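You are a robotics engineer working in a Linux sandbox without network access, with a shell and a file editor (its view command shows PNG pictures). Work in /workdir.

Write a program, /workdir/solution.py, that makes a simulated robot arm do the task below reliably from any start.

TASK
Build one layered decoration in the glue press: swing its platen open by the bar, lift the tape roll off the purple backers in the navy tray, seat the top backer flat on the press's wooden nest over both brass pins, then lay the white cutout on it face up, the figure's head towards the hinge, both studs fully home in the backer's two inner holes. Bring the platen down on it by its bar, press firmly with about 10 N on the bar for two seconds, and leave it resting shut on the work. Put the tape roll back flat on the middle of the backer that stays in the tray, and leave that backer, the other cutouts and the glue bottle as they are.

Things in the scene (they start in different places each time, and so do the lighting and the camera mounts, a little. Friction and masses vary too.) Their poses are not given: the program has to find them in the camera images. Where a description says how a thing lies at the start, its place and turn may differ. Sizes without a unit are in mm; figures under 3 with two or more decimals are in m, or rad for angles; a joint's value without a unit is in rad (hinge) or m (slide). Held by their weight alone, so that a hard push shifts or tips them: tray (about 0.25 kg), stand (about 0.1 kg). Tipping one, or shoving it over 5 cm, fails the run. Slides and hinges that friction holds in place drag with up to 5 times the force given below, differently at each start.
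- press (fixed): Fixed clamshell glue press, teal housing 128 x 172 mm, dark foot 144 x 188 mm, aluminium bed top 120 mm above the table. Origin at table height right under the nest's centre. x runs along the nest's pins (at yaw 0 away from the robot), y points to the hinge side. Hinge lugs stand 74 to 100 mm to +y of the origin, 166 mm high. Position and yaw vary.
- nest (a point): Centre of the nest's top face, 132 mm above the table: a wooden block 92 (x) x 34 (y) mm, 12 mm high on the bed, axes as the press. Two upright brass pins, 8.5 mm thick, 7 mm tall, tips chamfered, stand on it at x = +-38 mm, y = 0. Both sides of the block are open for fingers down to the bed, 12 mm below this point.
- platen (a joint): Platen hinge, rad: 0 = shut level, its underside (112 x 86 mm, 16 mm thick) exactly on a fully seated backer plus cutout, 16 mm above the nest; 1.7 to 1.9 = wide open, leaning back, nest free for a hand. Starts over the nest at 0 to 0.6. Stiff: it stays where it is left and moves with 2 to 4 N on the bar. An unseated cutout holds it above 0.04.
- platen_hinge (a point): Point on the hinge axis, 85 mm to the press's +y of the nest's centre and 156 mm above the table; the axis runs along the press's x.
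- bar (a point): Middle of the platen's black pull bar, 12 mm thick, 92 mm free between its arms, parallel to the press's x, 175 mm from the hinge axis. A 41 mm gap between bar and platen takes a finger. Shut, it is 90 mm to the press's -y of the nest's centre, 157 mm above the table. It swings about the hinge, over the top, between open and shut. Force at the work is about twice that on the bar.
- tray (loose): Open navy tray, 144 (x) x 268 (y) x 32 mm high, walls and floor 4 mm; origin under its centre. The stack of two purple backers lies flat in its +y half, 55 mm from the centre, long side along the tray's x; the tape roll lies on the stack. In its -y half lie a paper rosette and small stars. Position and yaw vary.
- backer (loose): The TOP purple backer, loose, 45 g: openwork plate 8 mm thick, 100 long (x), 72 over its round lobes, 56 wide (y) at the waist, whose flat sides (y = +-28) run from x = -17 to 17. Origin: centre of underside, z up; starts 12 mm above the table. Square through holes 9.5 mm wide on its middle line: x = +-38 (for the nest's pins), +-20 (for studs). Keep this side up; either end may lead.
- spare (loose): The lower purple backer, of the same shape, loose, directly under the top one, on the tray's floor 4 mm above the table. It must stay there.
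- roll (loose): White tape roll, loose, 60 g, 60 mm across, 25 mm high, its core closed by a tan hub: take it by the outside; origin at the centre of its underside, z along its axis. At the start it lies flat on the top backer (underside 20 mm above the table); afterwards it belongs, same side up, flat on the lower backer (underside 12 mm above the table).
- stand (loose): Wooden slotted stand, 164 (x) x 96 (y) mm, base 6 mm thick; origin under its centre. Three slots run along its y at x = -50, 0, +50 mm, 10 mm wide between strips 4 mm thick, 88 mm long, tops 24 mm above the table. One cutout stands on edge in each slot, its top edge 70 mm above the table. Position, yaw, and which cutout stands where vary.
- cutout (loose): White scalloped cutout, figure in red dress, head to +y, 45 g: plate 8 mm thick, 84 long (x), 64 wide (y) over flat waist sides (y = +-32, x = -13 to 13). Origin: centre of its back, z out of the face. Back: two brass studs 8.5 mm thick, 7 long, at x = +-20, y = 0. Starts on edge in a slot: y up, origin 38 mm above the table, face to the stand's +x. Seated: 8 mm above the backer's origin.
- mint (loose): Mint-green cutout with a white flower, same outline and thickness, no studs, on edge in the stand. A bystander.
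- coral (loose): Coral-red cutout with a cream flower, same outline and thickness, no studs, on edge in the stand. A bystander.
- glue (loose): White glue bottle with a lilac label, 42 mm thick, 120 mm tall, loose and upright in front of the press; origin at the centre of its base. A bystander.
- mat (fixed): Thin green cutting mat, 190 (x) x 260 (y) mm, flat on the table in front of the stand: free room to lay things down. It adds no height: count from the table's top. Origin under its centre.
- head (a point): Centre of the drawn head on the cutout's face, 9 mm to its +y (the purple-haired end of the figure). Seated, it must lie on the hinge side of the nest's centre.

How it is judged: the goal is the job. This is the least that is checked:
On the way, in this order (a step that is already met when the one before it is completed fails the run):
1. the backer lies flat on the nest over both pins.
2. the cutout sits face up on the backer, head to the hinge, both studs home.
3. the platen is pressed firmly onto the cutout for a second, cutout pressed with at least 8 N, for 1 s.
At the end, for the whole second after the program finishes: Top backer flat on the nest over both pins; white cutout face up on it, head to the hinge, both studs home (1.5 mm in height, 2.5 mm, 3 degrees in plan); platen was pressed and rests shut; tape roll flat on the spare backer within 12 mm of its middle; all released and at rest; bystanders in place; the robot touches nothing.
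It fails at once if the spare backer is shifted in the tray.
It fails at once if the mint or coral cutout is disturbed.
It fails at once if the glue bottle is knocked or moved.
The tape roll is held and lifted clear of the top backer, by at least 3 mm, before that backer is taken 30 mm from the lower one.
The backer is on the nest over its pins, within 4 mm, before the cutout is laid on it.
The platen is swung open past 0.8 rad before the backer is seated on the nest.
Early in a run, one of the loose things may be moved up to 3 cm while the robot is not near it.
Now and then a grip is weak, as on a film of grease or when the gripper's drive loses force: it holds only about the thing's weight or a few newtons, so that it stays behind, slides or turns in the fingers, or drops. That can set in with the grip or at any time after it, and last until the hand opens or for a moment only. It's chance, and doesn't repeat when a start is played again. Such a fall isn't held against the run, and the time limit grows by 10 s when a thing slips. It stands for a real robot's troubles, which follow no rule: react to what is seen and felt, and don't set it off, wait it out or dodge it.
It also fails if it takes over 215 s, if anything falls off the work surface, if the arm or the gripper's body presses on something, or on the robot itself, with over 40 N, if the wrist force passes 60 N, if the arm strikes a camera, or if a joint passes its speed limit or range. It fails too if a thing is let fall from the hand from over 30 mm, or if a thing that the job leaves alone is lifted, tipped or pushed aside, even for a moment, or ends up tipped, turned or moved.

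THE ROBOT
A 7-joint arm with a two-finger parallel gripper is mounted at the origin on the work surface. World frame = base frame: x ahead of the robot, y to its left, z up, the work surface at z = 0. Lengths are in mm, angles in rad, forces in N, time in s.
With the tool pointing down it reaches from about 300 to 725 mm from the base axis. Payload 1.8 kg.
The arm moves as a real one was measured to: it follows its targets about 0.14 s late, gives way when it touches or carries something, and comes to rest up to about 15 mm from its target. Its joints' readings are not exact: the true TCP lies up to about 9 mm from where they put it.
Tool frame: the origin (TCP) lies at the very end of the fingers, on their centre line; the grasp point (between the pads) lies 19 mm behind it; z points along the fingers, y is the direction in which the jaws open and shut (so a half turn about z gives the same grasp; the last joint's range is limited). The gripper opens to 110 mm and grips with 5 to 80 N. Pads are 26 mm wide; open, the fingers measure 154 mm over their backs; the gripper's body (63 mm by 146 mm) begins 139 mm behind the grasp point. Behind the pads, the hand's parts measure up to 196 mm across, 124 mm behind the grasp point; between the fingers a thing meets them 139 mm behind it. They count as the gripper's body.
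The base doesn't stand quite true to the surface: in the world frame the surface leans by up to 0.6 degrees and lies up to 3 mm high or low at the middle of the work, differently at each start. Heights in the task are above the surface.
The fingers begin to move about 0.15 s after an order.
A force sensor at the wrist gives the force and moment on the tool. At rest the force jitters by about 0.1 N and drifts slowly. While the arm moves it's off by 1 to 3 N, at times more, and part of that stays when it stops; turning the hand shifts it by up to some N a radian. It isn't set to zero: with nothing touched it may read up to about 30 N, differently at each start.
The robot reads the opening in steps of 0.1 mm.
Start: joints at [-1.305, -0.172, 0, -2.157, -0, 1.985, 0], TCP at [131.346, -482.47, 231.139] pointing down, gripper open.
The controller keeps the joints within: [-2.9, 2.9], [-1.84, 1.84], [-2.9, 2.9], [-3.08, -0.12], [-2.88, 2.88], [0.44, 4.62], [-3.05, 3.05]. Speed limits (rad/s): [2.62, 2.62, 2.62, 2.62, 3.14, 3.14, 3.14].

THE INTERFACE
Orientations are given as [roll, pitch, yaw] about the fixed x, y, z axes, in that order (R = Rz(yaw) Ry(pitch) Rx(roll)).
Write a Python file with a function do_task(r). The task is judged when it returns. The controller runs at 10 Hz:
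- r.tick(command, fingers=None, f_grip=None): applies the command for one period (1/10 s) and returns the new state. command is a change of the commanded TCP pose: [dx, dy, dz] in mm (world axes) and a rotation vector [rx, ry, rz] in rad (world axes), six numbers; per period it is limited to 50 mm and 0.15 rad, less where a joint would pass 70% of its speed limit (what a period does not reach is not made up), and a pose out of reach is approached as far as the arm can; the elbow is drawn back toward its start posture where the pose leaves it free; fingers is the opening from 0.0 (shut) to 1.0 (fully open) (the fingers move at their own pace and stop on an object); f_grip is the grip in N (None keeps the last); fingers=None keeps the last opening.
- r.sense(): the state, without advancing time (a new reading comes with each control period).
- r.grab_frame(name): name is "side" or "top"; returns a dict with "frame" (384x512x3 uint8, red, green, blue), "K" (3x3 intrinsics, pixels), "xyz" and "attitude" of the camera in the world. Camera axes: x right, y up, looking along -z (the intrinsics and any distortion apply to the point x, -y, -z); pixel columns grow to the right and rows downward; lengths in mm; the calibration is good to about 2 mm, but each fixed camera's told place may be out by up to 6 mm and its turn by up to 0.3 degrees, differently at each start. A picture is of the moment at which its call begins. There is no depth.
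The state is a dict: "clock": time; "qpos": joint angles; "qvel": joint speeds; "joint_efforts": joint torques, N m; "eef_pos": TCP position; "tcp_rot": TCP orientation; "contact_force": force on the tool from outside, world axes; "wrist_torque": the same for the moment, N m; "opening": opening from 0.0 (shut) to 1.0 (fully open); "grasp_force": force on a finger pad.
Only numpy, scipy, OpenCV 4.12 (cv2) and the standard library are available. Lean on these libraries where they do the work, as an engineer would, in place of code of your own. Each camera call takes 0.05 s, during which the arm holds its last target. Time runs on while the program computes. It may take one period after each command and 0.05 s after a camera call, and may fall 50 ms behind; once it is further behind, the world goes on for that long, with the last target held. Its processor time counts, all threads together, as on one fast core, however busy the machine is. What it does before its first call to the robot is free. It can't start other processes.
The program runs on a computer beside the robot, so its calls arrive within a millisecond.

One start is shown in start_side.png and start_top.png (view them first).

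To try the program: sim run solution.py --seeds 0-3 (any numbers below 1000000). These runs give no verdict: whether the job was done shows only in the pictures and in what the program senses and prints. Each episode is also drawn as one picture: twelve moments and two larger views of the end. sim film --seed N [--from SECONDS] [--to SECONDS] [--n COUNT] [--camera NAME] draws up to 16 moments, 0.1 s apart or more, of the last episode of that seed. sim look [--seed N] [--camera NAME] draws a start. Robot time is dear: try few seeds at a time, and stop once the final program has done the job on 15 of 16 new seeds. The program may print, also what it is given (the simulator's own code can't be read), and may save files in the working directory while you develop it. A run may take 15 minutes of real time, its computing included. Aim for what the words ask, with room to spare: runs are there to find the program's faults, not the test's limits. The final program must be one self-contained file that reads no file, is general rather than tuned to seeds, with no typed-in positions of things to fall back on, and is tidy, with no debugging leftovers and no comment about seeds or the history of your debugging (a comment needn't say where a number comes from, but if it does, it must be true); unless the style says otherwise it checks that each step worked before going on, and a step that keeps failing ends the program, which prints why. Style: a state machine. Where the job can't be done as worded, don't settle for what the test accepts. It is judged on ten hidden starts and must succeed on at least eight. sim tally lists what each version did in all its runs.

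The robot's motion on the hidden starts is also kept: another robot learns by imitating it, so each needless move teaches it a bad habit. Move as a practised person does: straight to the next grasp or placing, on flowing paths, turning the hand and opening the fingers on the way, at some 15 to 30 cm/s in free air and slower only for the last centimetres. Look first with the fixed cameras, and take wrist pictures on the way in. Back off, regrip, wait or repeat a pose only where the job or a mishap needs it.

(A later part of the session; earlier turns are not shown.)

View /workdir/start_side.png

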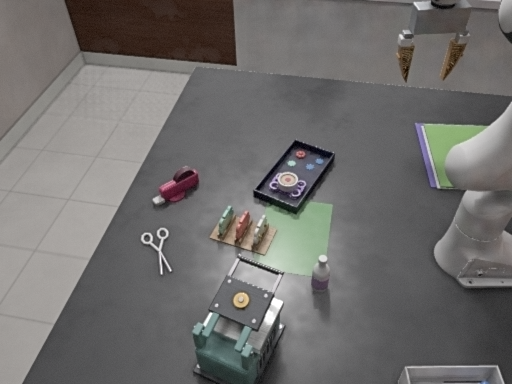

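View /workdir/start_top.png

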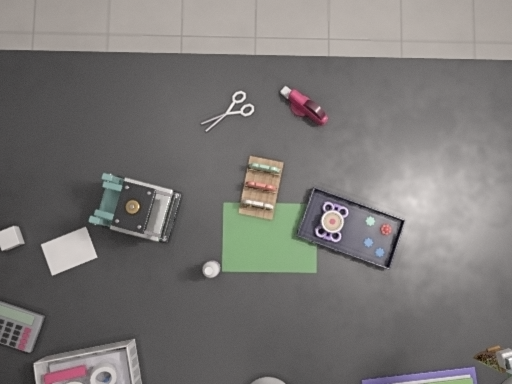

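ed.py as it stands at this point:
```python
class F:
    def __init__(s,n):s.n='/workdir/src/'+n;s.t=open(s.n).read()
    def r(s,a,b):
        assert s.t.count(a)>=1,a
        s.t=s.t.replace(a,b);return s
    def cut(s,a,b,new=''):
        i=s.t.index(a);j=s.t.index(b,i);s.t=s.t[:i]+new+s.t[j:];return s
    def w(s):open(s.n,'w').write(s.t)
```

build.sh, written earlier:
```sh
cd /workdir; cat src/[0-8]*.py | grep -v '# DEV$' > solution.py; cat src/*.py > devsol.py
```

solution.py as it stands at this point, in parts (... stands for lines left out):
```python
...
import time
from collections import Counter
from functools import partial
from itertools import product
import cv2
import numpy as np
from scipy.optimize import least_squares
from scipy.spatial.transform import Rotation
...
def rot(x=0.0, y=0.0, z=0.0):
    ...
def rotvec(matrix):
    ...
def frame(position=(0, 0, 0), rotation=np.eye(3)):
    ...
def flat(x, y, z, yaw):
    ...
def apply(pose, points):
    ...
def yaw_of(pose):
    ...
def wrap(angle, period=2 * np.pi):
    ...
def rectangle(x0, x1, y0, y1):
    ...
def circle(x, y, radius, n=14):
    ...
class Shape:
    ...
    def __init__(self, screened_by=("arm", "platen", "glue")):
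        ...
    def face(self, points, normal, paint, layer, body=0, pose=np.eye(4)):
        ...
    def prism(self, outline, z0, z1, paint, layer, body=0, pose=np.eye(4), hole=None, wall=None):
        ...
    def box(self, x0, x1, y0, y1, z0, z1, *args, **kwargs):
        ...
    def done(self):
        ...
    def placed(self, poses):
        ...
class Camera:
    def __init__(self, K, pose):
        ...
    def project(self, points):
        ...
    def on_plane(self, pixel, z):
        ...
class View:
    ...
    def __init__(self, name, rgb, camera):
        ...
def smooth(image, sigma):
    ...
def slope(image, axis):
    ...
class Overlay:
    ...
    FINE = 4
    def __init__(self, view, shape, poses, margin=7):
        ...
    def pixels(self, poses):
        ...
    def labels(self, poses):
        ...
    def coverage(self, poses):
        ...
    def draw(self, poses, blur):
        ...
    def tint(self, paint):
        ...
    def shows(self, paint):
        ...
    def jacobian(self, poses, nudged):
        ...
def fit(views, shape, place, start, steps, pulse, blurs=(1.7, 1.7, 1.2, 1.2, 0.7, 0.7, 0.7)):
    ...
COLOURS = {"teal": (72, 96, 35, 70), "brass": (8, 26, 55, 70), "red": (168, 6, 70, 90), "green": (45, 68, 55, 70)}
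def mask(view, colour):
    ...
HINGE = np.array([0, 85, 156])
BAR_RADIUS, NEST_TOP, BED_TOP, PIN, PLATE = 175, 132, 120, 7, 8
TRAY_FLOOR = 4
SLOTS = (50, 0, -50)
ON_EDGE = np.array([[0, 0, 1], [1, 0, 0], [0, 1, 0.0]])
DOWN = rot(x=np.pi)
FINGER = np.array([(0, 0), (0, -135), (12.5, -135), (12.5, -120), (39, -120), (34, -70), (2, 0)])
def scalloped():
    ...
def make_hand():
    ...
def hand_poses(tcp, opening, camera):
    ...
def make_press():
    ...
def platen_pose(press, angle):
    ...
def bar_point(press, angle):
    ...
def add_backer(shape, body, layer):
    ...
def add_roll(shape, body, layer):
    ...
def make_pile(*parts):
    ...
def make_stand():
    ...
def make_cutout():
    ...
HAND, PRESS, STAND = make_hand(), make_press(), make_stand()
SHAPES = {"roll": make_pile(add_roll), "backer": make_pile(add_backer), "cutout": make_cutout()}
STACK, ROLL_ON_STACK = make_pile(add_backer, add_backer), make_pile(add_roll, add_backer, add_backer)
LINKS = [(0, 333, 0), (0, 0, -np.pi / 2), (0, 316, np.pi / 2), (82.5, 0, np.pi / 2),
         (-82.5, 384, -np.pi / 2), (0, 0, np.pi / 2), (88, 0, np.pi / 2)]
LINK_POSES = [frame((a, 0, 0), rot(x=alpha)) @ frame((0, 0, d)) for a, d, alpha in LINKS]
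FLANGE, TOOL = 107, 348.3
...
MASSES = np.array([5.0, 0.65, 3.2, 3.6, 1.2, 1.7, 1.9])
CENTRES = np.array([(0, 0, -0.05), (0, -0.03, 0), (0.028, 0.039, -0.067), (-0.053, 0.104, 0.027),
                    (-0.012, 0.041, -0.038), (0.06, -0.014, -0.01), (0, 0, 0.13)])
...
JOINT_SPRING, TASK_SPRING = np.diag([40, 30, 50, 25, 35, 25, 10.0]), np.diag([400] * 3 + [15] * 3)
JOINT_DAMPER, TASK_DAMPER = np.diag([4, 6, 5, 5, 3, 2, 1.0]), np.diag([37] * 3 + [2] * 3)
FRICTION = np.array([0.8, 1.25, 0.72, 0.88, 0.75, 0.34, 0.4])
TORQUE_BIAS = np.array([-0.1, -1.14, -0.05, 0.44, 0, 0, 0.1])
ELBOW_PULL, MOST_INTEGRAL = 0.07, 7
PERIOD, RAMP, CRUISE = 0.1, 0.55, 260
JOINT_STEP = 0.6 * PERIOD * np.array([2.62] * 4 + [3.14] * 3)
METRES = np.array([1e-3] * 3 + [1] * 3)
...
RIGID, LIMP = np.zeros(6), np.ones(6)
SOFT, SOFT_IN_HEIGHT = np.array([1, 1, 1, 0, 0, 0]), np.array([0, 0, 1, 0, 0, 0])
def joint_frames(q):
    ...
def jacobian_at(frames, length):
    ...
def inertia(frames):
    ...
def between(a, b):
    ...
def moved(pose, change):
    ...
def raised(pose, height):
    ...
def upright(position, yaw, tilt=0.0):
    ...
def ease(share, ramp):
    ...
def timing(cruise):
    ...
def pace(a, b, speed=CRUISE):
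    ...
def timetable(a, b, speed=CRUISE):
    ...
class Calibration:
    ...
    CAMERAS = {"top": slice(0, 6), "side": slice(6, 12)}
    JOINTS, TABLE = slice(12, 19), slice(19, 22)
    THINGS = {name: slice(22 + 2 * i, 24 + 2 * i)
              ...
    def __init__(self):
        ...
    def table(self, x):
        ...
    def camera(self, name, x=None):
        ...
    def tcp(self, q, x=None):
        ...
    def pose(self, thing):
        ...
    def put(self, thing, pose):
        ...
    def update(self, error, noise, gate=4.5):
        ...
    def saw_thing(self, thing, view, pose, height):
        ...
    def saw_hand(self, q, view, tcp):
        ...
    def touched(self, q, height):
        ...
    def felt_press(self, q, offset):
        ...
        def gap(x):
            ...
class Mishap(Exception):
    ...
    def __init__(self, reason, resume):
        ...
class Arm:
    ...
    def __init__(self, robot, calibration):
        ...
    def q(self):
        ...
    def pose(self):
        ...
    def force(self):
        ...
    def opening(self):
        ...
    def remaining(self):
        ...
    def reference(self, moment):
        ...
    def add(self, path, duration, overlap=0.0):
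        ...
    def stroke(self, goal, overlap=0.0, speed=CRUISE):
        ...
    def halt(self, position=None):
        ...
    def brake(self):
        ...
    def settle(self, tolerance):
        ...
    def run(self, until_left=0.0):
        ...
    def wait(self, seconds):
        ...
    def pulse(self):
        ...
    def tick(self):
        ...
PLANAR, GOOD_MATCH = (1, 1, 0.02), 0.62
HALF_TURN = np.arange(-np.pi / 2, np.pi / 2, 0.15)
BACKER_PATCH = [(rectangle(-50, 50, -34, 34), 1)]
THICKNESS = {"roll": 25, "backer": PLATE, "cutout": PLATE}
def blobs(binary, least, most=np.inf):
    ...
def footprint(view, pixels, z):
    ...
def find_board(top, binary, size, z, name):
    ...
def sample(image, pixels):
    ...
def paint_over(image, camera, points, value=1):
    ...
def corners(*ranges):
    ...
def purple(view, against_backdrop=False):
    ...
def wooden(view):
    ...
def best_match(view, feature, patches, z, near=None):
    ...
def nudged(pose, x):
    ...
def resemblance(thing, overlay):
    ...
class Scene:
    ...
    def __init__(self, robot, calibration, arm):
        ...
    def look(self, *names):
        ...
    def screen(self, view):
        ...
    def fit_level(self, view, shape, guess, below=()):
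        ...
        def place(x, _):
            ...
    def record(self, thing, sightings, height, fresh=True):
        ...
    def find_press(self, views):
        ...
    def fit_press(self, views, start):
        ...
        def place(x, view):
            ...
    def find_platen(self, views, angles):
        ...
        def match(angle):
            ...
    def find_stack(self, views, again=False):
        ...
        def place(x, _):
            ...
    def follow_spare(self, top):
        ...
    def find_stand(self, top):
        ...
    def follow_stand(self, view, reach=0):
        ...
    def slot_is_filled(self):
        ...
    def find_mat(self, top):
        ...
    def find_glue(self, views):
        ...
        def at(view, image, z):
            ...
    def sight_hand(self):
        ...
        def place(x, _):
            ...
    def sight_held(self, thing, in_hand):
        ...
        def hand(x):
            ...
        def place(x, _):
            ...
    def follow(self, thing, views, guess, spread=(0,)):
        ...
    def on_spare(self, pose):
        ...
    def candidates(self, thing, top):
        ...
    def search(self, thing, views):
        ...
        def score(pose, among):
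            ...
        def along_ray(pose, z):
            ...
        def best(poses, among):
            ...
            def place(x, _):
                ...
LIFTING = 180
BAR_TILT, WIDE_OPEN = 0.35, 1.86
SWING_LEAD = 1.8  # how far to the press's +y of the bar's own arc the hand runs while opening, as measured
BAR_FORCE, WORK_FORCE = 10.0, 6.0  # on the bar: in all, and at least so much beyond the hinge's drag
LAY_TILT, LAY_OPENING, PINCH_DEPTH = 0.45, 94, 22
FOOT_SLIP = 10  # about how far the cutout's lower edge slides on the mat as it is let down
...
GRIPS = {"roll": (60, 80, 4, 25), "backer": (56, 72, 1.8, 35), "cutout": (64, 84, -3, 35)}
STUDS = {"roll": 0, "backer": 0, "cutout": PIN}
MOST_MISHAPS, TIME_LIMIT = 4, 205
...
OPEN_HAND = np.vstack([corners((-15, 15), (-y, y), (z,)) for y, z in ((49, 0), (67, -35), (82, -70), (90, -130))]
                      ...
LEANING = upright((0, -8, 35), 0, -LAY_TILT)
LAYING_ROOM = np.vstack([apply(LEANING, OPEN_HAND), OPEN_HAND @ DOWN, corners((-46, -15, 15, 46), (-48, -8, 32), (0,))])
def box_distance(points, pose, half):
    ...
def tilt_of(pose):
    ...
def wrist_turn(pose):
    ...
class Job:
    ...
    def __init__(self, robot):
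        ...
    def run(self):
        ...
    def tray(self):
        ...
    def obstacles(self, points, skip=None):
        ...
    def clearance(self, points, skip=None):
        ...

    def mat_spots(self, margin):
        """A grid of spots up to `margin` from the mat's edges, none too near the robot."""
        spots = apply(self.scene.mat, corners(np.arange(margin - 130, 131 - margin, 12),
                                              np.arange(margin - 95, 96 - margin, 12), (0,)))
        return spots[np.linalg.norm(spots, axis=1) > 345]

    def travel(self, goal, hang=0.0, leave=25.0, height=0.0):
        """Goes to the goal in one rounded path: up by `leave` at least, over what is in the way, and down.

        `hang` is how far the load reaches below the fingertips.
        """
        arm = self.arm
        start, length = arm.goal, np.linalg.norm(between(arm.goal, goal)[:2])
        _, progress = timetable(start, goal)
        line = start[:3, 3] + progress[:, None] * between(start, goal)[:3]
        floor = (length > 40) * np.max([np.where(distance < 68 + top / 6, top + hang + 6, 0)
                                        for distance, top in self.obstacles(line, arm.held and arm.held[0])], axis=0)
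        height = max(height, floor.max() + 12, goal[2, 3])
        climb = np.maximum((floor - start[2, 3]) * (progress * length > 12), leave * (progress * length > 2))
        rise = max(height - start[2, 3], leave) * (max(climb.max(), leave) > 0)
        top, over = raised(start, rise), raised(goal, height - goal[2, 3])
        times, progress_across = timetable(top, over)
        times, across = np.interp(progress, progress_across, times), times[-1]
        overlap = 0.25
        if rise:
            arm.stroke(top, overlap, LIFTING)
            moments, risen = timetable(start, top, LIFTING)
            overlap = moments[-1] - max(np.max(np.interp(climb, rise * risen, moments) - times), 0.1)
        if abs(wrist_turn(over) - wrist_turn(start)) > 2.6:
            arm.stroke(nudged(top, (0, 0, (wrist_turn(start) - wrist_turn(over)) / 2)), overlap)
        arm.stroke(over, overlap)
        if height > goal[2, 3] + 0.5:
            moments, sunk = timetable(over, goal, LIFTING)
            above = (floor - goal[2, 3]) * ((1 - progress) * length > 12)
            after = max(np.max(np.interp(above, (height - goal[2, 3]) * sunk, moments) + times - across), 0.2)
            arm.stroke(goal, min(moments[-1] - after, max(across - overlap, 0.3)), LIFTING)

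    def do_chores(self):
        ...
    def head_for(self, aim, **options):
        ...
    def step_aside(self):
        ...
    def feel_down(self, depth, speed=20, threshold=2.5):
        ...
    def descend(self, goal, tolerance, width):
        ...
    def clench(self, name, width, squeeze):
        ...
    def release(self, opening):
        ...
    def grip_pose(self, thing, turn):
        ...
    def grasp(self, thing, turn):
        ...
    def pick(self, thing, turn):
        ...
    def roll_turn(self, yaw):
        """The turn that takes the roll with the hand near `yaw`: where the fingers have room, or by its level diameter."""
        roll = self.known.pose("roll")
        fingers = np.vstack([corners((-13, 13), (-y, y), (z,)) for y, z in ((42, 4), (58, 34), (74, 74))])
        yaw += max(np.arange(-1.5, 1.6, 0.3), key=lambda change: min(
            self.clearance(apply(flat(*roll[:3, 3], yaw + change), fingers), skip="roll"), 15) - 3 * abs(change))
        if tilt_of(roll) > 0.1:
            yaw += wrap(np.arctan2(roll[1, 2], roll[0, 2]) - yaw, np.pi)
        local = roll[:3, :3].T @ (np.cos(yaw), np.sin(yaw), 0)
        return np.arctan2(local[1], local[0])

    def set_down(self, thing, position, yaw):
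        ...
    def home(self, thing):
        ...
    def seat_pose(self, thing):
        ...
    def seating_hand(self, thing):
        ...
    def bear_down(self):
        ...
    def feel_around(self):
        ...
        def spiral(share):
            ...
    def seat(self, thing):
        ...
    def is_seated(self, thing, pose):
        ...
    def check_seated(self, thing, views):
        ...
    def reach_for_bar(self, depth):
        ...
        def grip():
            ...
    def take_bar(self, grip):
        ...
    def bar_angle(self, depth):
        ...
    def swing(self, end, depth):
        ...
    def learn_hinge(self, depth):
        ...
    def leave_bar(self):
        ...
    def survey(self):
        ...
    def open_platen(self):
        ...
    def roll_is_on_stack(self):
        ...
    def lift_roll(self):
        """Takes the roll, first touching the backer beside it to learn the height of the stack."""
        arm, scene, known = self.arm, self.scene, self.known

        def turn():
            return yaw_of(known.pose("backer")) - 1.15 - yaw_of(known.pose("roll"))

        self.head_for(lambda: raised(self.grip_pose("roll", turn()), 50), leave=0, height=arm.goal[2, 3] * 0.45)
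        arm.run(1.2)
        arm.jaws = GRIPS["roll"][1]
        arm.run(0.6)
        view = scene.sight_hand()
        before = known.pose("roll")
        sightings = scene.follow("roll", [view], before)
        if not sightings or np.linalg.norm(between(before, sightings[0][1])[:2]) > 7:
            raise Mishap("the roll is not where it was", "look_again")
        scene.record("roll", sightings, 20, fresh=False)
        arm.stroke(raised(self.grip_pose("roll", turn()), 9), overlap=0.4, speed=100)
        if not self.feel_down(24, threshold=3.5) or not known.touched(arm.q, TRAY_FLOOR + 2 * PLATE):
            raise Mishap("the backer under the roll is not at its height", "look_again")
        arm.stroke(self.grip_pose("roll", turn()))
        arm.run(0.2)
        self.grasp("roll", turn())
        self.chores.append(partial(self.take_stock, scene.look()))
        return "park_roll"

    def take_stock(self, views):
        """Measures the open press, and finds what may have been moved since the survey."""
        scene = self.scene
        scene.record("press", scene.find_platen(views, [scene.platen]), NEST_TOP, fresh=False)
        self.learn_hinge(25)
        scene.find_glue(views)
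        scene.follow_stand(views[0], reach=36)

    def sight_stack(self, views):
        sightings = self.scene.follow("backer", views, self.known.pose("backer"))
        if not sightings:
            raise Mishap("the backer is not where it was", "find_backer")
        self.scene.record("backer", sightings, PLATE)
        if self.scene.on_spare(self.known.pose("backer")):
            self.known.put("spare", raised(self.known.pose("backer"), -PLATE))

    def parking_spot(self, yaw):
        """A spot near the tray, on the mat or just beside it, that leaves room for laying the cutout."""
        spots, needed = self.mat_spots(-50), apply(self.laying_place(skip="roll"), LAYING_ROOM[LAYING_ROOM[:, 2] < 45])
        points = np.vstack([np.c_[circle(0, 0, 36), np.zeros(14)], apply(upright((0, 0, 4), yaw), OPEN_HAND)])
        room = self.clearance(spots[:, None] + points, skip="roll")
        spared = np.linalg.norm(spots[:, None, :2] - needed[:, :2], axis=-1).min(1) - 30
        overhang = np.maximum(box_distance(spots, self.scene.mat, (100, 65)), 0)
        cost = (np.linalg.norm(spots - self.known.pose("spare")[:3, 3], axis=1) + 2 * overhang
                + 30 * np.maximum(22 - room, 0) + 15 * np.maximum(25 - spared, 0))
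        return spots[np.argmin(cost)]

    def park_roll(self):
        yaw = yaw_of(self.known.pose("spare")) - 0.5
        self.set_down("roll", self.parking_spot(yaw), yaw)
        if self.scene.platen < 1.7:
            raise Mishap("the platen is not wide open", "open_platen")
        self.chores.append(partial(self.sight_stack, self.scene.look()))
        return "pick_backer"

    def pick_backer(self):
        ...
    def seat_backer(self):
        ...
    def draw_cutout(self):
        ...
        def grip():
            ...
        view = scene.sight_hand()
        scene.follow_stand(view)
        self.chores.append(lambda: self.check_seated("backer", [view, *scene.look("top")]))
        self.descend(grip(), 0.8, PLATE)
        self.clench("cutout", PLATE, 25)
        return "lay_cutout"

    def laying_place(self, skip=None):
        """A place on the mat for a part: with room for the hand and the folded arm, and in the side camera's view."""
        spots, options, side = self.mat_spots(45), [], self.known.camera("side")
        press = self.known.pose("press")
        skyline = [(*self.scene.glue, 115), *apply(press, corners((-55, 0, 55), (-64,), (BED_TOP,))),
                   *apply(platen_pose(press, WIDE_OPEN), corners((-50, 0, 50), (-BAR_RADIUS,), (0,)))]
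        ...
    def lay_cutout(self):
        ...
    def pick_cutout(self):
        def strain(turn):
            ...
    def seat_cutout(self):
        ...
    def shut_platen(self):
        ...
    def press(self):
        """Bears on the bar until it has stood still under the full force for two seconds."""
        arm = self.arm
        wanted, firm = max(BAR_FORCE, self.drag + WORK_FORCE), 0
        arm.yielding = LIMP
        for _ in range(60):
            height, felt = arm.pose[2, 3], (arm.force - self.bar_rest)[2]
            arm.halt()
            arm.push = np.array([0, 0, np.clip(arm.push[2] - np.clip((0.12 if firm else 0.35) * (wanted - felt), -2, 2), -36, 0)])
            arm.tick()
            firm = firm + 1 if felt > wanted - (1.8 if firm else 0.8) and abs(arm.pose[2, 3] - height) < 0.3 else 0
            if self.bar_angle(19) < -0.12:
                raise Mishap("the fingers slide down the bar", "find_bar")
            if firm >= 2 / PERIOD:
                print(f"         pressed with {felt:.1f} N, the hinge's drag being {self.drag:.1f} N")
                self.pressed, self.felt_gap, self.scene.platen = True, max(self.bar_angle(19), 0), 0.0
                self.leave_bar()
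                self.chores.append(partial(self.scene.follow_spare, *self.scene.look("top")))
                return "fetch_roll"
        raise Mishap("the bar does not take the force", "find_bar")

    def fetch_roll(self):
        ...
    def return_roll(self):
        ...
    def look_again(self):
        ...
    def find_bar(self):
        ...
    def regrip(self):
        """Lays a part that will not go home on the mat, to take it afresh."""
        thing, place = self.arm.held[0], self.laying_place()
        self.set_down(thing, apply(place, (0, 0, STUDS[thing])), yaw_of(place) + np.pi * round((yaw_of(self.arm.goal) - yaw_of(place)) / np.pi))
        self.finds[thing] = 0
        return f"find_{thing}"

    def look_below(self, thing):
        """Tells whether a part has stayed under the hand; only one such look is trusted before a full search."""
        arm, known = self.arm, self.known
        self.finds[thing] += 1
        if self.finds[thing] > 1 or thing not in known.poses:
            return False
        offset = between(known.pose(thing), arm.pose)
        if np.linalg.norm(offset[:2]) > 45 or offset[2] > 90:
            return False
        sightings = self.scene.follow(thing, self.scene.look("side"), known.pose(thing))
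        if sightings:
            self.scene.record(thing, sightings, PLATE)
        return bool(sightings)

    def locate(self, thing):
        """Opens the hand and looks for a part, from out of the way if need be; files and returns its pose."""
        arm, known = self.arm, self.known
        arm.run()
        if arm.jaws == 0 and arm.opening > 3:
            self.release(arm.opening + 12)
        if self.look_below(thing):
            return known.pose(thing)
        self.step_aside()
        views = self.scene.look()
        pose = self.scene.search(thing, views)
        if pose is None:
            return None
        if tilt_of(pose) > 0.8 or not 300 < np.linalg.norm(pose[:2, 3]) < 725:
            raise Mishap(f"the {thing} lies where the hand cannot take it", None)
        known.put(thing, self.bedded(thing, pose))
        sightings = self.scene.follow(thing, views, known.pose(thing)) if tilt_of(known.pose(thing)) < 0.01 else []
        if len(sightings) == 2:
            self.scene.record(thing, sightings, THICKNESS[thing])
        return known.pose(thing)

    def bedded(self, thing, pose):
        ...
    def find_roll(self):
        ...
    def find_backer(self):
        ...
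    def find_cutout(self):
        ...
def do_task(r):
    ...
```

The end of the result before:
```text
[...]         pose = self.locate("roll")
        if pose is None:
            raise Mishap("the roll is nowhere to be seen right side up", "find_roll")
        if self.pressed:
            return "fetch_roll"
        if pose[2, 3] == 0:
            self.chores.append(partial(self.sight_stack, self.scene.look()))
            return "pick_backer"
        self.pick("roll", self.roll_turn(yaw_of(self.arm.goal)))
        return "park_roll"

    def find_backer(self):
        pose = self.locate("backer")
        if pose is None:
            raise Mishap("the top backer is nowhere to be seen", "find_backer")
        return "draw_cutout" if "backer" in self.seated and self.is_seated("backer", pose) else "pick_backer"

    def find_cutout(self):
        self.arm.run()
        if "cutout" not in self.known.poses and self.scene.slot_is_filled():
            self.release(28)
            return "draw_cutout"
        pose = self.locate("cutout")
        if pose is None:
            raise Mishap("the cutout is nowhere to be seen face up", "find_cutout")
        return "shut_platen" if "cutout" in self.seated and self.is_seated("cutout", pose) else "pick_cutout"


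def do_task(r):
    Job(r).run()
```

```bash
cd /workdir && sed -n 305,470p src/5_job.py; sed -n 200,255p src/4_scene.py; sed -n 1,10p src/5_job.py
```

```bash
cd /workdir && for n in 224 548 755 1051; do sed -n "$((n-5)),$((n+3))p" solution.py; echo ----; done; sed -n 1,80p solution.py
```

```text
        arm = self.arm
        arm.yielding, arm.push = SOFT_IN_HEIGHT, np.array([0, 0, -4.0])
        integral, track = arm.integral, [arm.pose[:3, 3]]

        def spiral(share):
            radius, angle = 6.5 * np.sqrt(share), 22 * np.sqrt(share)
            return np.array([radius * np.cos(angle), radius * np.sin(angle), 0, 0, 0, 0.1 * share ** 0.7 * np.sin(40 * share)])

        arm.add(spiral, 9.0)
        found = False
        while arm.remaining > 0.03 and not found:
            arm.tick()
            track.append(arm.pose[:3, 3])
            elapsed, play = len(track) * PERIOD, np.ptp(track, axis=0)[:2].max()
            found = track[-1][2] < track[0][2] - 2.5 or (elapsed > 2.5 and play < min(0.7 * elapsed, 3.5))
            print("  spiral", between(self.target, arm.pose).round(2), between(self.target, arm.reference(arm.time))[:2].round(1), arm.force.round(1))  # DEV
        arm.integral = integral
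        arm.halt()
        return found

    def seat(self, thing):
        """Carries the part to the nest and lowers it home."""
        arm, scene = self.arm, self.scene
        self.travel(raised(self.seating_hand(thing), PIN + 20), self.in_hand[2, 3] + STUDS[thing], leave=8)
        arm.run(0.25)
        slid = scene.sight_held(thing, self.in_hand)
        self.in_hand[0, 3] += slid * (0.4 if thing == "backer" and abs(slid) < 4 else 0.85)
        target = self.seating_hand(thing)
        self.target = target  # DEV
        target = nudged(target, DEV.miss(thing))  # DEV
        arm.stroke(raised(target, PIN + 4), overlap=0.3, speed=60)
        if not self.feel_down(PIN + 14, speed=15):
            raise Mishap(f"there is nothing under the {thing}", None)
        first = arm.pose[2, 3]
        self.bear_down()
        if arm.pose[2, 3] > max(target[2, 3] + 4.2, first - 4):
            if arm.pose[2, 3] > target[2, 3] + PIN + 6 or not self.feel_around():
                raise Mishap(f"the {thing} does not go home", "regrip")
            self.bear_down()
        scene.look("side")  # DEV
        self.seated[thing] = arm.q, self.in_hand
        self.release(GRIPS[thing][0] + 11)

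    def is_seated(self, thing, pose):
        """Judges a seen pose against the seen press."""
        home = self.home(thing)
        offset, turn = between(home, pose)[:3], wrap(yaw_of(pose) - yaw_of(home), np.pi * (1 + (thing == "cutout")))
        print("seated?", thing, offset.round(1), round(turn, 3))  # DEV
        return np.linalg.norm(offset[:2]) < 4 and abs(offset[2]) < 3.5 and tilt_of(pose) < 0.08 and abs(turn) < 0.09

    def check_seated(self, thing, views):
        sightings = self.scene.follow(thing, views, self.home(thing))
        if not sightings or not all(self.is_seated(thing, pose) for _, pose in sightings):
            raise Mishap(f"the {thing} does not look seated", f"find_{thing}")

    # ------------------------------------------------------------ working the platen

    def reach_for_bar(self, depth):
        """Brings the open fingers to just above the bar; returns what gives the grip's pose."""
        def grip():
            press = self.known.pose("press")
            return upright(bar_point(press, self.scene.platen), yaw_of(press), BAR_TILT) @ frame((0, 0, depth))

        arm = self.arm
        hover = grip() @ frame((0, 0, -depth - 28))
        self.travel(hover, leave=max(hover[2, 3] - arm.goal[2, 3] - 70, 0))
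        arm.run(1.2)
        arm.jaws = 38
        arm.run(0.5)
        return grip

    def take_bar(self, grip):
        arm = self.arm
        self.descend(grip, 3.0, 12)
        self.bar_rest = arm.force
        arm.yielding = SOFT
        self.clench("bar", 12, 45)
        arm.halt()

    def bar_angle(self, depth):
        """The platen's angle if the bar lies `depth` behind the fingertips."""
        local = apply(np.linalg.inv(self.known.pose("press")) @ self.arm.pose, (0, 0, -depth)) - HINGE
        return np.arctan2(local[2], -local[1])

    def swing(self, end, depth):
        """Swings the gripped bar about the hinge and notes the hinge's drag as felt at the bar.

        The effort along the arc grows until the hand keeps up; across the arc the path gives way.
        """
        arm, press, start = self.arm, self.known.pose("press"), self.scene.platen
        sense, origin = np.sign(end - start), bar_point(press, start)
        duration, ramp = timing(abs(end - start) * BAR_RADIUS / 160)
        duration, ramp = duration + 0.4, min(ramp * 1.3, 0.5)
        arm.add(lambda share: np.r_[bar_point(press, start + (end - start) * ease(share, ramp)) - origin, 0, 0, 0], duration)
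        effort, drags, given, self.arc = self.drag, [], np.zeros(6), []
        while arm.remaining > 0.03:
            angle = self.scene.platen = self.bar_angle(depth)
            platen = platen_pose(press, angle)
            radial, tangent, felt = -platen[:3, 1], sense * platen[:3, 2], arm.force - self.bar_rest
            effort = np.clip(effort + 0.14 * between(arm.pose, arm.reference(arm.time))[:3] @ tangent, -3, 32)
            arm.push = effort * tangent
            give = np.r_[np.clip(0.3 * felt @ radial, -2, 2) * radial, 0, 0, 0]
            arm.base, arm.goal, given = moved(arm.base, give), moved(arm.goal, give), given + give
            if abs(angle - end) > 0.1:
                drags.append(-felt @ tangent)
            if np.linalg.norm(given) > 28 or np.linalg.norm(felt) > 40 or arm.opening > 20:
                raise Mishap("the bar does not follow the hand", "find_bar")
            arm.tick()
            self.arc.append(arm.q)
            print("  swing", np.round([angle, np.linalg.norm(given), effort, -felt @ tangent, felt @ radial, arm.opening], 2))  # DEV
        if len(drags) > 5:
            self.drag = float(np.median(drags[-9:]))

    def learn_hinge(self, depth):
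        """Corrects the calibration by the centre of the arc along which the bar has led the hand."""
        to_press = np.linalg.inv(self.known.pose("press"))
        arc = np.array([apply(to_press @ self.known.tcp(q), (0, 0, -depth)) - HINGE for q in self.arc])[:, 1:]
        centre = least_squares(lambda centre: np.linalg.norm(arc - centre, axis=1) - BAR_RADIUS, (0, 0))
        print("hinge", centre.x.round(2), centre.fun.std().round(2))  # DEV
        if np.linalg.norm(arc[-1] - arc[0]) > BAR_RADIUS and centre.fun.std() < 1.0 and -2 < centre.x[1] < 9:
            self.known.felt_press(self.arc[len(arc) // 2], centre.x[0] - SWING_LEAD)

    def leave_bar(self):
        self.release(38)
        self.arm.stroke(self.arm.goal @ frame((0, 0, -48)))

    # ------------------------------------------------------------ states: the job

    def survey(self):
        scene = self.scene
        views = scene.look()
        scene.find_press(views)
        for view in views:
            view.camera = self.known.camera(view.name)
        scene.find_stack(views)
        scene.find_stand(views[1])
        scene.find_mat(views[1])
        scene.find_glue(views)
        return "open_platen"

    def open_platen(self):
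        grip = self.reach_for_bar(25)
        self.scene.sight_hand()
        self.take_bar(grip())
        self.swing(WIDE_OPEN, 25)
        self.leave_bar()
        if self.scene.platen < 1.7:
            raise Mishap("the platen did not swing wide open", "find_bar")
        if "cutout" in self.seated:
            return "find_cutout"
        if not self.roll_is_on_stack():
            return "pick_backer"
        self.chores.append(lambda: self.scene.find_stack(self.scene.look("top"), again=True))
        return "lift_roll"

    def roll_is_on_stack(self):
        return np.linalg.norm(between(self.known.pose("backer"), self.known.pose("roll"))[:2]) < 45

    def lift_roll(self):
        """Takes the roll, first touching the backer beside it to learn the height of the stack."""
        arm, scene, known = self.arm, self.scene, self.known

        def turn():
            return yaw_of(known.pose("backer")) - 1.15 - yaw_of(known.pose("roll"))

        self.head_for(lambda: raised(self.grip_pose("roll", turn()), 50), leave=0, height=arm.goal[2, 3] * 0.45)
                options.append(zip(sample(dots, pixels[:, :4]).sum(1) + sample(teal, pixels[:, 4:]).sum(1), places))
            guesses += [(a_score + b_score - 5 * max(np.linalg.norm(a - b) - 25, 0), *a[:2], *b[:2], yaw, angle)
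                        for (a_score, a), (b_score, b) in product(*options)]
        self.record("press", self.fit_press(views, max(guesses)[1:]), 150)

    def fit_press(self, views, start):
        """Fits the press's place in each view, its turn and the platen's angle."""
        def place(x, view):
            press = flat(*(x[:2] if view.name == "side" else x[2:4]), 0, x[4])
            return [press, platen_pose(press, x[5])]

        x, overlays = fit(views, PRESS, place, start, (1, 1, 1, 1, 0.015, 0.015), self.arm.pulse)
        DEV.show(overlays, place, x)  # DEV
        print("platen", x[5].round(3), [(round(o.match, 2), round(o.visible, 2)) for o in overlays])  # DEV
        self.platen = x[5]
        return [(view, place(x, view)[0]) for view in views]

    def find_platen(self, views, angles):
        """Measures the platen's angle, starting from the likeliest of `angles`; returns the press's sightings."""
        press = self.known.pose("press")

        def match(angle):
            poses = [press, platen_pose(press, angle)]
            return sum(Overlay(view, PRESS, poses).draw(poses, 1.2).match for view in views)

        start = max(angles, key=match) if len(angles) > 1 else angles[0]
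        return self.fit_press(views, (*press[:2, 3], *press[:2, 3], yaw_of(press), start))

    def find_stack(self, views, again=False):
        """The two backers in the tray with the roll on them; `again` keeps the search near their last place."""
        top = views[-1]
        near = self.known.pose("backer")[:3, 3] if again else None
        guess, score = best_match(top, purple(top), BACKER_PATCH + [(circle(0, 0, 34), 0)], 20, near)
        print("stack", score)  # DEV
        if score < 0.12:
            raise Mishap("the backers are not in sight", "look_again" if again else "survey")

        def place(x, _):
            backer = raised(nudged(guess, x), -PLATE)
            return [nudged(guess, (*x[3:], 0)), backer, raised(backer, -PLATE)]

        rolls, backers, x = [], [], np.zeros(5)
        for view in views[::-1]:
            dots = [(view.camera.on_plane(blob.mean(0), 45) - guess[:3, 3])[:2] for blob in blobs(mask(view, "red"), 3)]
            dot = min([dot for dot in dots if np.linalg.norm(dot) < 45], key=np.linalg.norm, default=x[3:])
            x = np.r_[x[:2] + (dot - x[3:]) * (view is not top), x[2], dot]
            for _ in range(1 + (view is top)):
                x, overlays = fit([view], ROLL_ON_STACK, place, x, (*PLANAR, 1, 1), self.arm.pulse)
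            DEV.show(overlays, place, x)  # DEV
            rolls.append((view, place(x, view)[0]))
            backers.append((view, place(x, view)[1]))
        self.record("roll", rolls, 20)
        self.record("backer", backers, PLATE)
        self.known.put("spare", raised(self.known.pose("backer"), -PLATE))

    def follow_spare(self, top):


# ---------------------------------------------------------------- the job

LIFTING = 180
BAR_TILT, WIDE_OPEN = 0.35, 1.86
SWING_LEAD = 1.8  # how far to the press's +y of the bar's own arc the hand runs while opening, as measured
BAR_FORCE, WORK_FORCE = 10.0, 6.0  # on the bar: in all, and at least so much beyond the hinge's drag
LAY_TILT, LAY_OPENING, PINCH_DEPTH = 0.45, 94, 22
FOOT_SLIP = 10  # about how far the cutout's lower edge slides on the mat as it is let down
```

```text
            self.weight = 1 / (1 + (self.residual ** 2).sum(-1) / 20 ** 2)
        self.colours, self.bands = np.hstack(colours), bands
        bare = np.hstack([rest - backdrop * alpha[self.used] for _, alpha, backdrop, rest, _ in bands])
        self.match = 1 - (np.abs(self.residual).sum() + 50) / (np.abs(bare).sum() + 50)
        self.slopes = [np.hstack([slope(cover @ colour, axis)[self.used] - backdrop * slope(alpha, axis)[self.used]
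                                  for (cover, alpha, backdrop, _, _), colour in zip(bands, colours)]) for axis in (0, 1)]
        return self

    def tint(self, paint):
----

    def saw_hand(self, q, view, tcp):
        middle = (0, 0, -70)
        pixel = view.camera.project(apply(tcp, middle))
        self.P[self.JOINTS, self.JOINTS] += np.eye(7) * 0.0004 ** 2
        return self.update(lambda x: self.camera("side", x).project(apply(self.tcp(q, x), middle)) - pixel, (0.25, 0.35))

    def touched(self, q, height):
        return self.update(lambda x: self.tcp(q, x)[2, 3:] - height, (0.4,))
----
    warm = view.in_reach * ((redness - blueness > 0.17 * brightness + 3) & (blueness < -8) & (redness > 2))
    return cv2.morphologyEx(warm, cv2.MORPH_CLOSE, np.ones((9, 9)))


def best_match(view, feature, patches, z, near=None):
    """Slides and turns (outline, value) patches over a feature map; returns their best pose and score (1 is perfect)."""
    camera = view.camera
    home = camera.on_plane((256, 192), z) if near is None else np.array([*near[:2], z])
    anchor = camera.project(home)
----
        return np.linalg.norm(offset[:2]) < 8 and offset[2] > PLATE / 2 and abs(wrap(offset[5], np.pi)) < 0.12

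    def candidates(self, thing, top):
        """Groups of level poses at which the top view hints at a thing, one group for each place."""
        if thing != "backer":
            marks = [top.camera.on_plane(blob.mean(0), 12 + THICKNESS[thing]) for blob in blobs(mask(top, "red"), 3, 110)]
            turns, offset = ([0], 0) if thing == "roll" else (np.arange(0, 2 * np.pi, 0.3), 10)
            return [[flat(*mark[:2], 12, turn) @ frame((0, offset, 0)) for turn in turns]
                    for mark in marks]
----
"""Builds one layered decoration in the glue press.

The job is a state machine (class Job). All poses are in the table's frame, in mm and rad. Things are
found by drawing simple solid models over the two fixed cameras' pictures. A Kalman filter ties the
cameras, the joint readings and the table together from sightings of the fingers and from touches.
"""
import time
from collections import Counter
from functools import partial
from itertools import product

import cv2
import numpy as np
from scipy.optimize import least_squares
from scipy.spatial.transform import Rotation

cv2.setNumThreads(1)


def rot(x=0.0, y=0.0, z=0.0):
    """Rotation matrix of a rotation vector."""
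    return cv2.Rodrigues(np.array([x, y, z], float))[0]


def rotvec(matrix):
    return Rotation.from_matrix(matrix).as_rotvec()


def frame(position=(0, 0, 0), rotation=np.eye(3)):
    pose = np.eye(4)
    pose[:3, :3], pose[:3, 3] = rotation, position
    return pose


def flat(x, y, z, yaw):
    return frame((x, y, z), rot(z=yaw))


def apply(pose, points):
    return np.asarray(points, float) @ pose[:3, :3].T + pose[:3, 3]


def yaw_of(pose):
    return np.arctan2(pose[1, 0], pose[0, 0])


def wrap(angle, period=2 * np.pi):
    return (angle + period / 2) % period - period / 2


# ---------------------------------------------------------------- shapes

def rectangle(x0, x1, y0, y1):
    (x0, x1), (y0, y1) = sorted((x0, x1)), sorted((y0, y1))
    return np.array([[x0, y0], [x1, y0], [x1, y1], [x0, y1]], float)


def circle(x, y, radius, n=14):
    angle = np.arange(n) * 2 * np.pi / n
    return np.c_[x + radius * np.cos(angle), y + radius * np.sin(angle)]


class Shape:
    """Flat faces on one or more rigid bodies; faces with the same paint share a colour."""

    def __init__(self, screened_by=("arm", "platen", "glue")):
        self.points, self.faces, self.paints, self.screened_by = [], [], {}, screened_by

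    def face(self, points, normal, paint, layer, body=0, pose=np.eye(4)):
        index = self.paints.setdefault((*paint, body), len(self.paints))
        start = len(self.points)
        self.points += list(apply(pose, points))
        self.faces.append((start, len(self.points), index, layer, body, pose[:3, :3] @ normal))

    def prism(self, outline, z0, z1, paint, layer, body=0, pose=np.eye(4), hole=None, wall=None):
        """Extrudes an anticlockwise outline; a wall paint ending in * is split by direction."""
        loops = [outline] if hole is None else [outline, hole[::-1]]
        cap = np.vstack([np.vstack([loop, loop[:1]]) for loop in loops])
        for z, up in ((z0, -1), (z1, 1))[int(z0 == z1):]:
            self.face(np.c_[cap, np.full(len(cap), z)], (0, 0, up), (paint, up), layer + 0.5, body, pose)
```

```bash
cd /workdir && cat > /tmp/e.py <<'EOF'
import sys; sys.path.insert(0,'/workdir')
from ed import F
import glob
def anyfile(a,b):
    n=[f for f in glob.glob('/workdir/src/*.py') if a in open(f).read()]
    assert len(n)==1,(a,n)
    F(n[0].split('/')[-1]).r(a,b).w()
anyfile('''                                  for (cover, alpha, backdrop, _, _), colour in zip(bands, colours)]) for axis in (0, 1)]''',
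'''                                  for (cover, alpha, backdrop, _, _), colour in zip(bands, colours)])
                       for axis in (0, 1)]''')
anyfile('''        return self.update(lambda x: self.camera("side", x).project(apply(self.tcp(q, x), middle)) - pixel, (0.25, 0.35))''',
'''        return self.update(lambda x: self.camera("side", x).project(apply(self.tcp(q, x), middle)) - pixel,
                           (0.25, 0.35))''')
anyfile('patches over a feature map; returns their best pose and score (1 is perfect).','patches over a feature map; returns the best pose and score (at most 1).')
anyfile('''            marks = [top.camera.on_plane(blob.mean(0), 12 + THICKNESS[thing]) for blob in blobs(mask(top, "red"), 3, 110)]''',
'''            marks = [top.camera.on_plane(blob.mean(0), 12 + THICKNESS[thing])
                     for blob in blobs(mask(top, "red"), 3, 110)]''')
anyfile('The turn that takes the roll with the hand near `yaw`: where the fingers have room, or by its level diameter.','The turn to take the roll at, the hand near `yaw`: where the fingers have room, or by its level diameter.')
anyfile('''            return np.array([radius * np.cos(angle), radius * np.sin(angle), 0, 0, 0, 0.1 * share ** 0.7 * np.sin(40 * share)])''',
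'''            twist = 0.1 * share ** 0.7 * np.sin(40 * share)
            return np.array([radius * np.cos(angle), radius * np.sin(angle), 0, 0, 0, twist])''')
anyfile('''ease(share, ramp)) - origin, 0, 0, 0], duration)''','''ease(share, ramp)) - origin, 0, 0, 0],
                duration)''')
anyfile('''            arm.push = np.array([0, 0, np.clip(arm.push[2] - np.clip((0.12 if firm else 0.35) * (wanted - felt), -2, 2), -36, 0)])''',
'''            more = np.clip((0.12 if firm else 0.35) * (wanted - felt), -2, 2)
            arm.push = np.array([0, 0, np.clip(arm.push[2] - more, -36, 0)])''')
anyfile('''        self.set_down(thing, apply(place, (0, 0, STUDS[thing])), yaw_of(place) + np.pi * round((yaw_of(self.arm.goal) - yaw_of(place)) / np.pi))''',
'''        yaw = yaw_of(self.arm.goal)
        self.set_down(thing, apply(place, (0, 0, STUDS[thing])), yaw + wrap(yaw_of(place) - yaw, np.pi))''')
anyfile('LIFTING = 180\n','LIFTING = 180  # the speed of rising and sinking, mm/s\n')
# move helpers out from among the states
f=F('5_job.py'); t=f.t
import re
def take(name):
    global t
    i=t.index('    def %s('%name)
    m=re.search(r'\n\n    (def |# ---)',t[i:])
    j=i+m.start()+2
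    s=t[i:j]; t=t[:i]+t[j:]; return s
spots=take('laying_place')+take('parking_spot')
t=t.replace('    def travel(self',spots+'    def travel(self',1)
track=''.join(take(n) for n in ('roll_is_on_stack','take_stock','sight_stack','look_below','locate','bedded'))
mark='    # ------------------------------------------------------------ states: the job\n'
t=t.replace(mark,'    # ------------------------------------------------------------ keeping track of things\n\n'+track+mark,1)
f.t=t; f.w()
# the overlays are wanted by development lines only
F('4_scene.py').r('x, overlays = fit(views, PRESS,','x, _ = fit(views, PRESS,').r('''        DEV.show(overlays, place, x)  # DEV
        print("platen", x[5].round(3), [(round(o.match, 2), round(o.visible, 2)) for o in overlays])  # DEV''','''        DEV.show(_, place, x)  # DEV
        print("platen", x[5].round(3), [(round(o.match, 2), round(o.visible, 2)) for o in _])  # DEV''').r('''x, overlays = fit([view], ROLL_ON_STACK, place, x, (*PLANAR, 1, 1), self.arm.pulse)
            DEV.show(overlays,''','''x, _ = fit([view], ROLL_ON_STACK, place, x, (*PLANAR, 1, 1), self.arm.pulse)
            DEV.show(_,''').w()
EOF
python3 /tmp/e.py && sh build.sh && awk 'length>120{print NR": "$0}' solution.py; python3 - <<'EOF'
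import ast,re
s=open('/workdir/solution.py').read(); t=ast.parse(s)
from collections import Counter
words=Counter(re.findall(r'\w+',s))
for n in ast.walk(t):
    if isinstance(n,(ast.FunctionDef,ast.ClassDef)) and words[n.name]<2: print('unused def',n.name)
    if isinstance(n,ast.Name) and isinstance(n.ctx,ast.Store) and words[n.id]<2: print('unused',n.id,n.lineno)
    if isinstance(n,ast.Attribute) and isinstance(n.ctx,ast.Store) and words[n.attr]<2: print('unused attr',n.attr,n.lineno)
    if isinstance(n,ast.FunctionDef):
        st={x.id for x in ast.walk(n) if isinstance(x,ast.Name) and isinstance(x.ctx,ast.Store)}|{a.arg for a in n.args.args}
        ld={x.id for x in ast.walk(n) if isinstance(x,ast.Name) and isinstance(x.ctx,ast.Load)}
        if st-ld-{'_','self'}: print(n.name,st-ld-{'_','self'})
EOF
grep -n "DEV\|seed" solution.py; grep -n "    def \|# ---" solution.py | tail -62
```

```text
unused def do_task
1273:    def head_for(self, aim, **options):
1281:    def step_aside(self):
1289:    # ------------------------------------------------------------ touch and grip
1291:    def feel_down(self, depth, speed=20, threshold=2.5):
1311:    def descend(self, goal, tolerance, width):
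1327:    def clench(self, name, width, squeeze):
1348:    def release(self, opening):
1361:    def grip_pose(self, thing, turn):
1364:    def grasp(self, thing, turn):
1372:    def pick(self, thing, turn):
1384:    def roll_turn(self, yaw):
1395:    def set_down(self, thing, position, yaw):
1407:    # ------------------------------------------------------------ seating a part
1409:    def home(self, thing):
1412:    def seat_pose(self, thing):
1420:    def seating_hand(self, thing):
1423:    def bear_down(self):
1433:    def feel_around(self):
1439:        def spiral(share):
1455:    def seat(self, thing):
1475:    def is_seated(self, thing, pose):
1481:    def check_seated(self, thing, views):
1486:    # ------------------------------------------------------------ working the platen
1488:    def reach_for_bar(self, depth):
1490:        def grip():
1502:    def take_bar(self, grip):
1510:    def bar_angle(self, depth):
1515:    def swing(self, end, depth):
1544:    def learn_hinge(self, depth):
1552:    def leave_bar(self):
1556:    # ------------------------------------------------------------ keeping track of things
1558:    def roll_is_on_stack(self):
1561:    def take_stock(self, views):
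1569:    def sight_stack(self, views):
1577:    def look_below(self, thing):
1591:    def locate(self, thing):
1612:    def bedded(self, thing, pose):
1624:    # ------------------------------------------------------------ states: the job
1626:    def survey(self):
1638:    def open_platen(self):
1653:    def lift_roll(self):
1657:        def turn():
1679:    def park_roll(self):
1687:    def pick_backer(self):
1695:    def seat_backer(self):
1699:    def draw_cutout(self):
1703:        def grip():
1719:    def lay_cutout(self):
1745:    def pick_cutout(self):
1746:        def strain(turn):
1754:    def seat_cutout(self):
1758:    def shut_platen(self):
1767:    def press(self):
1789:    def fetch_roll(self):
1795:    def return_roll(self):
1809:    # ------------------------------------------------------------ states: after a mishap
1811:    def look_again(self):
1816:    def find_bar(self):
1824:    def regrip(self):
1832:    def find_roll(self):
1844:    def find_backer(self):
1850:    def find_cutout(self):
```

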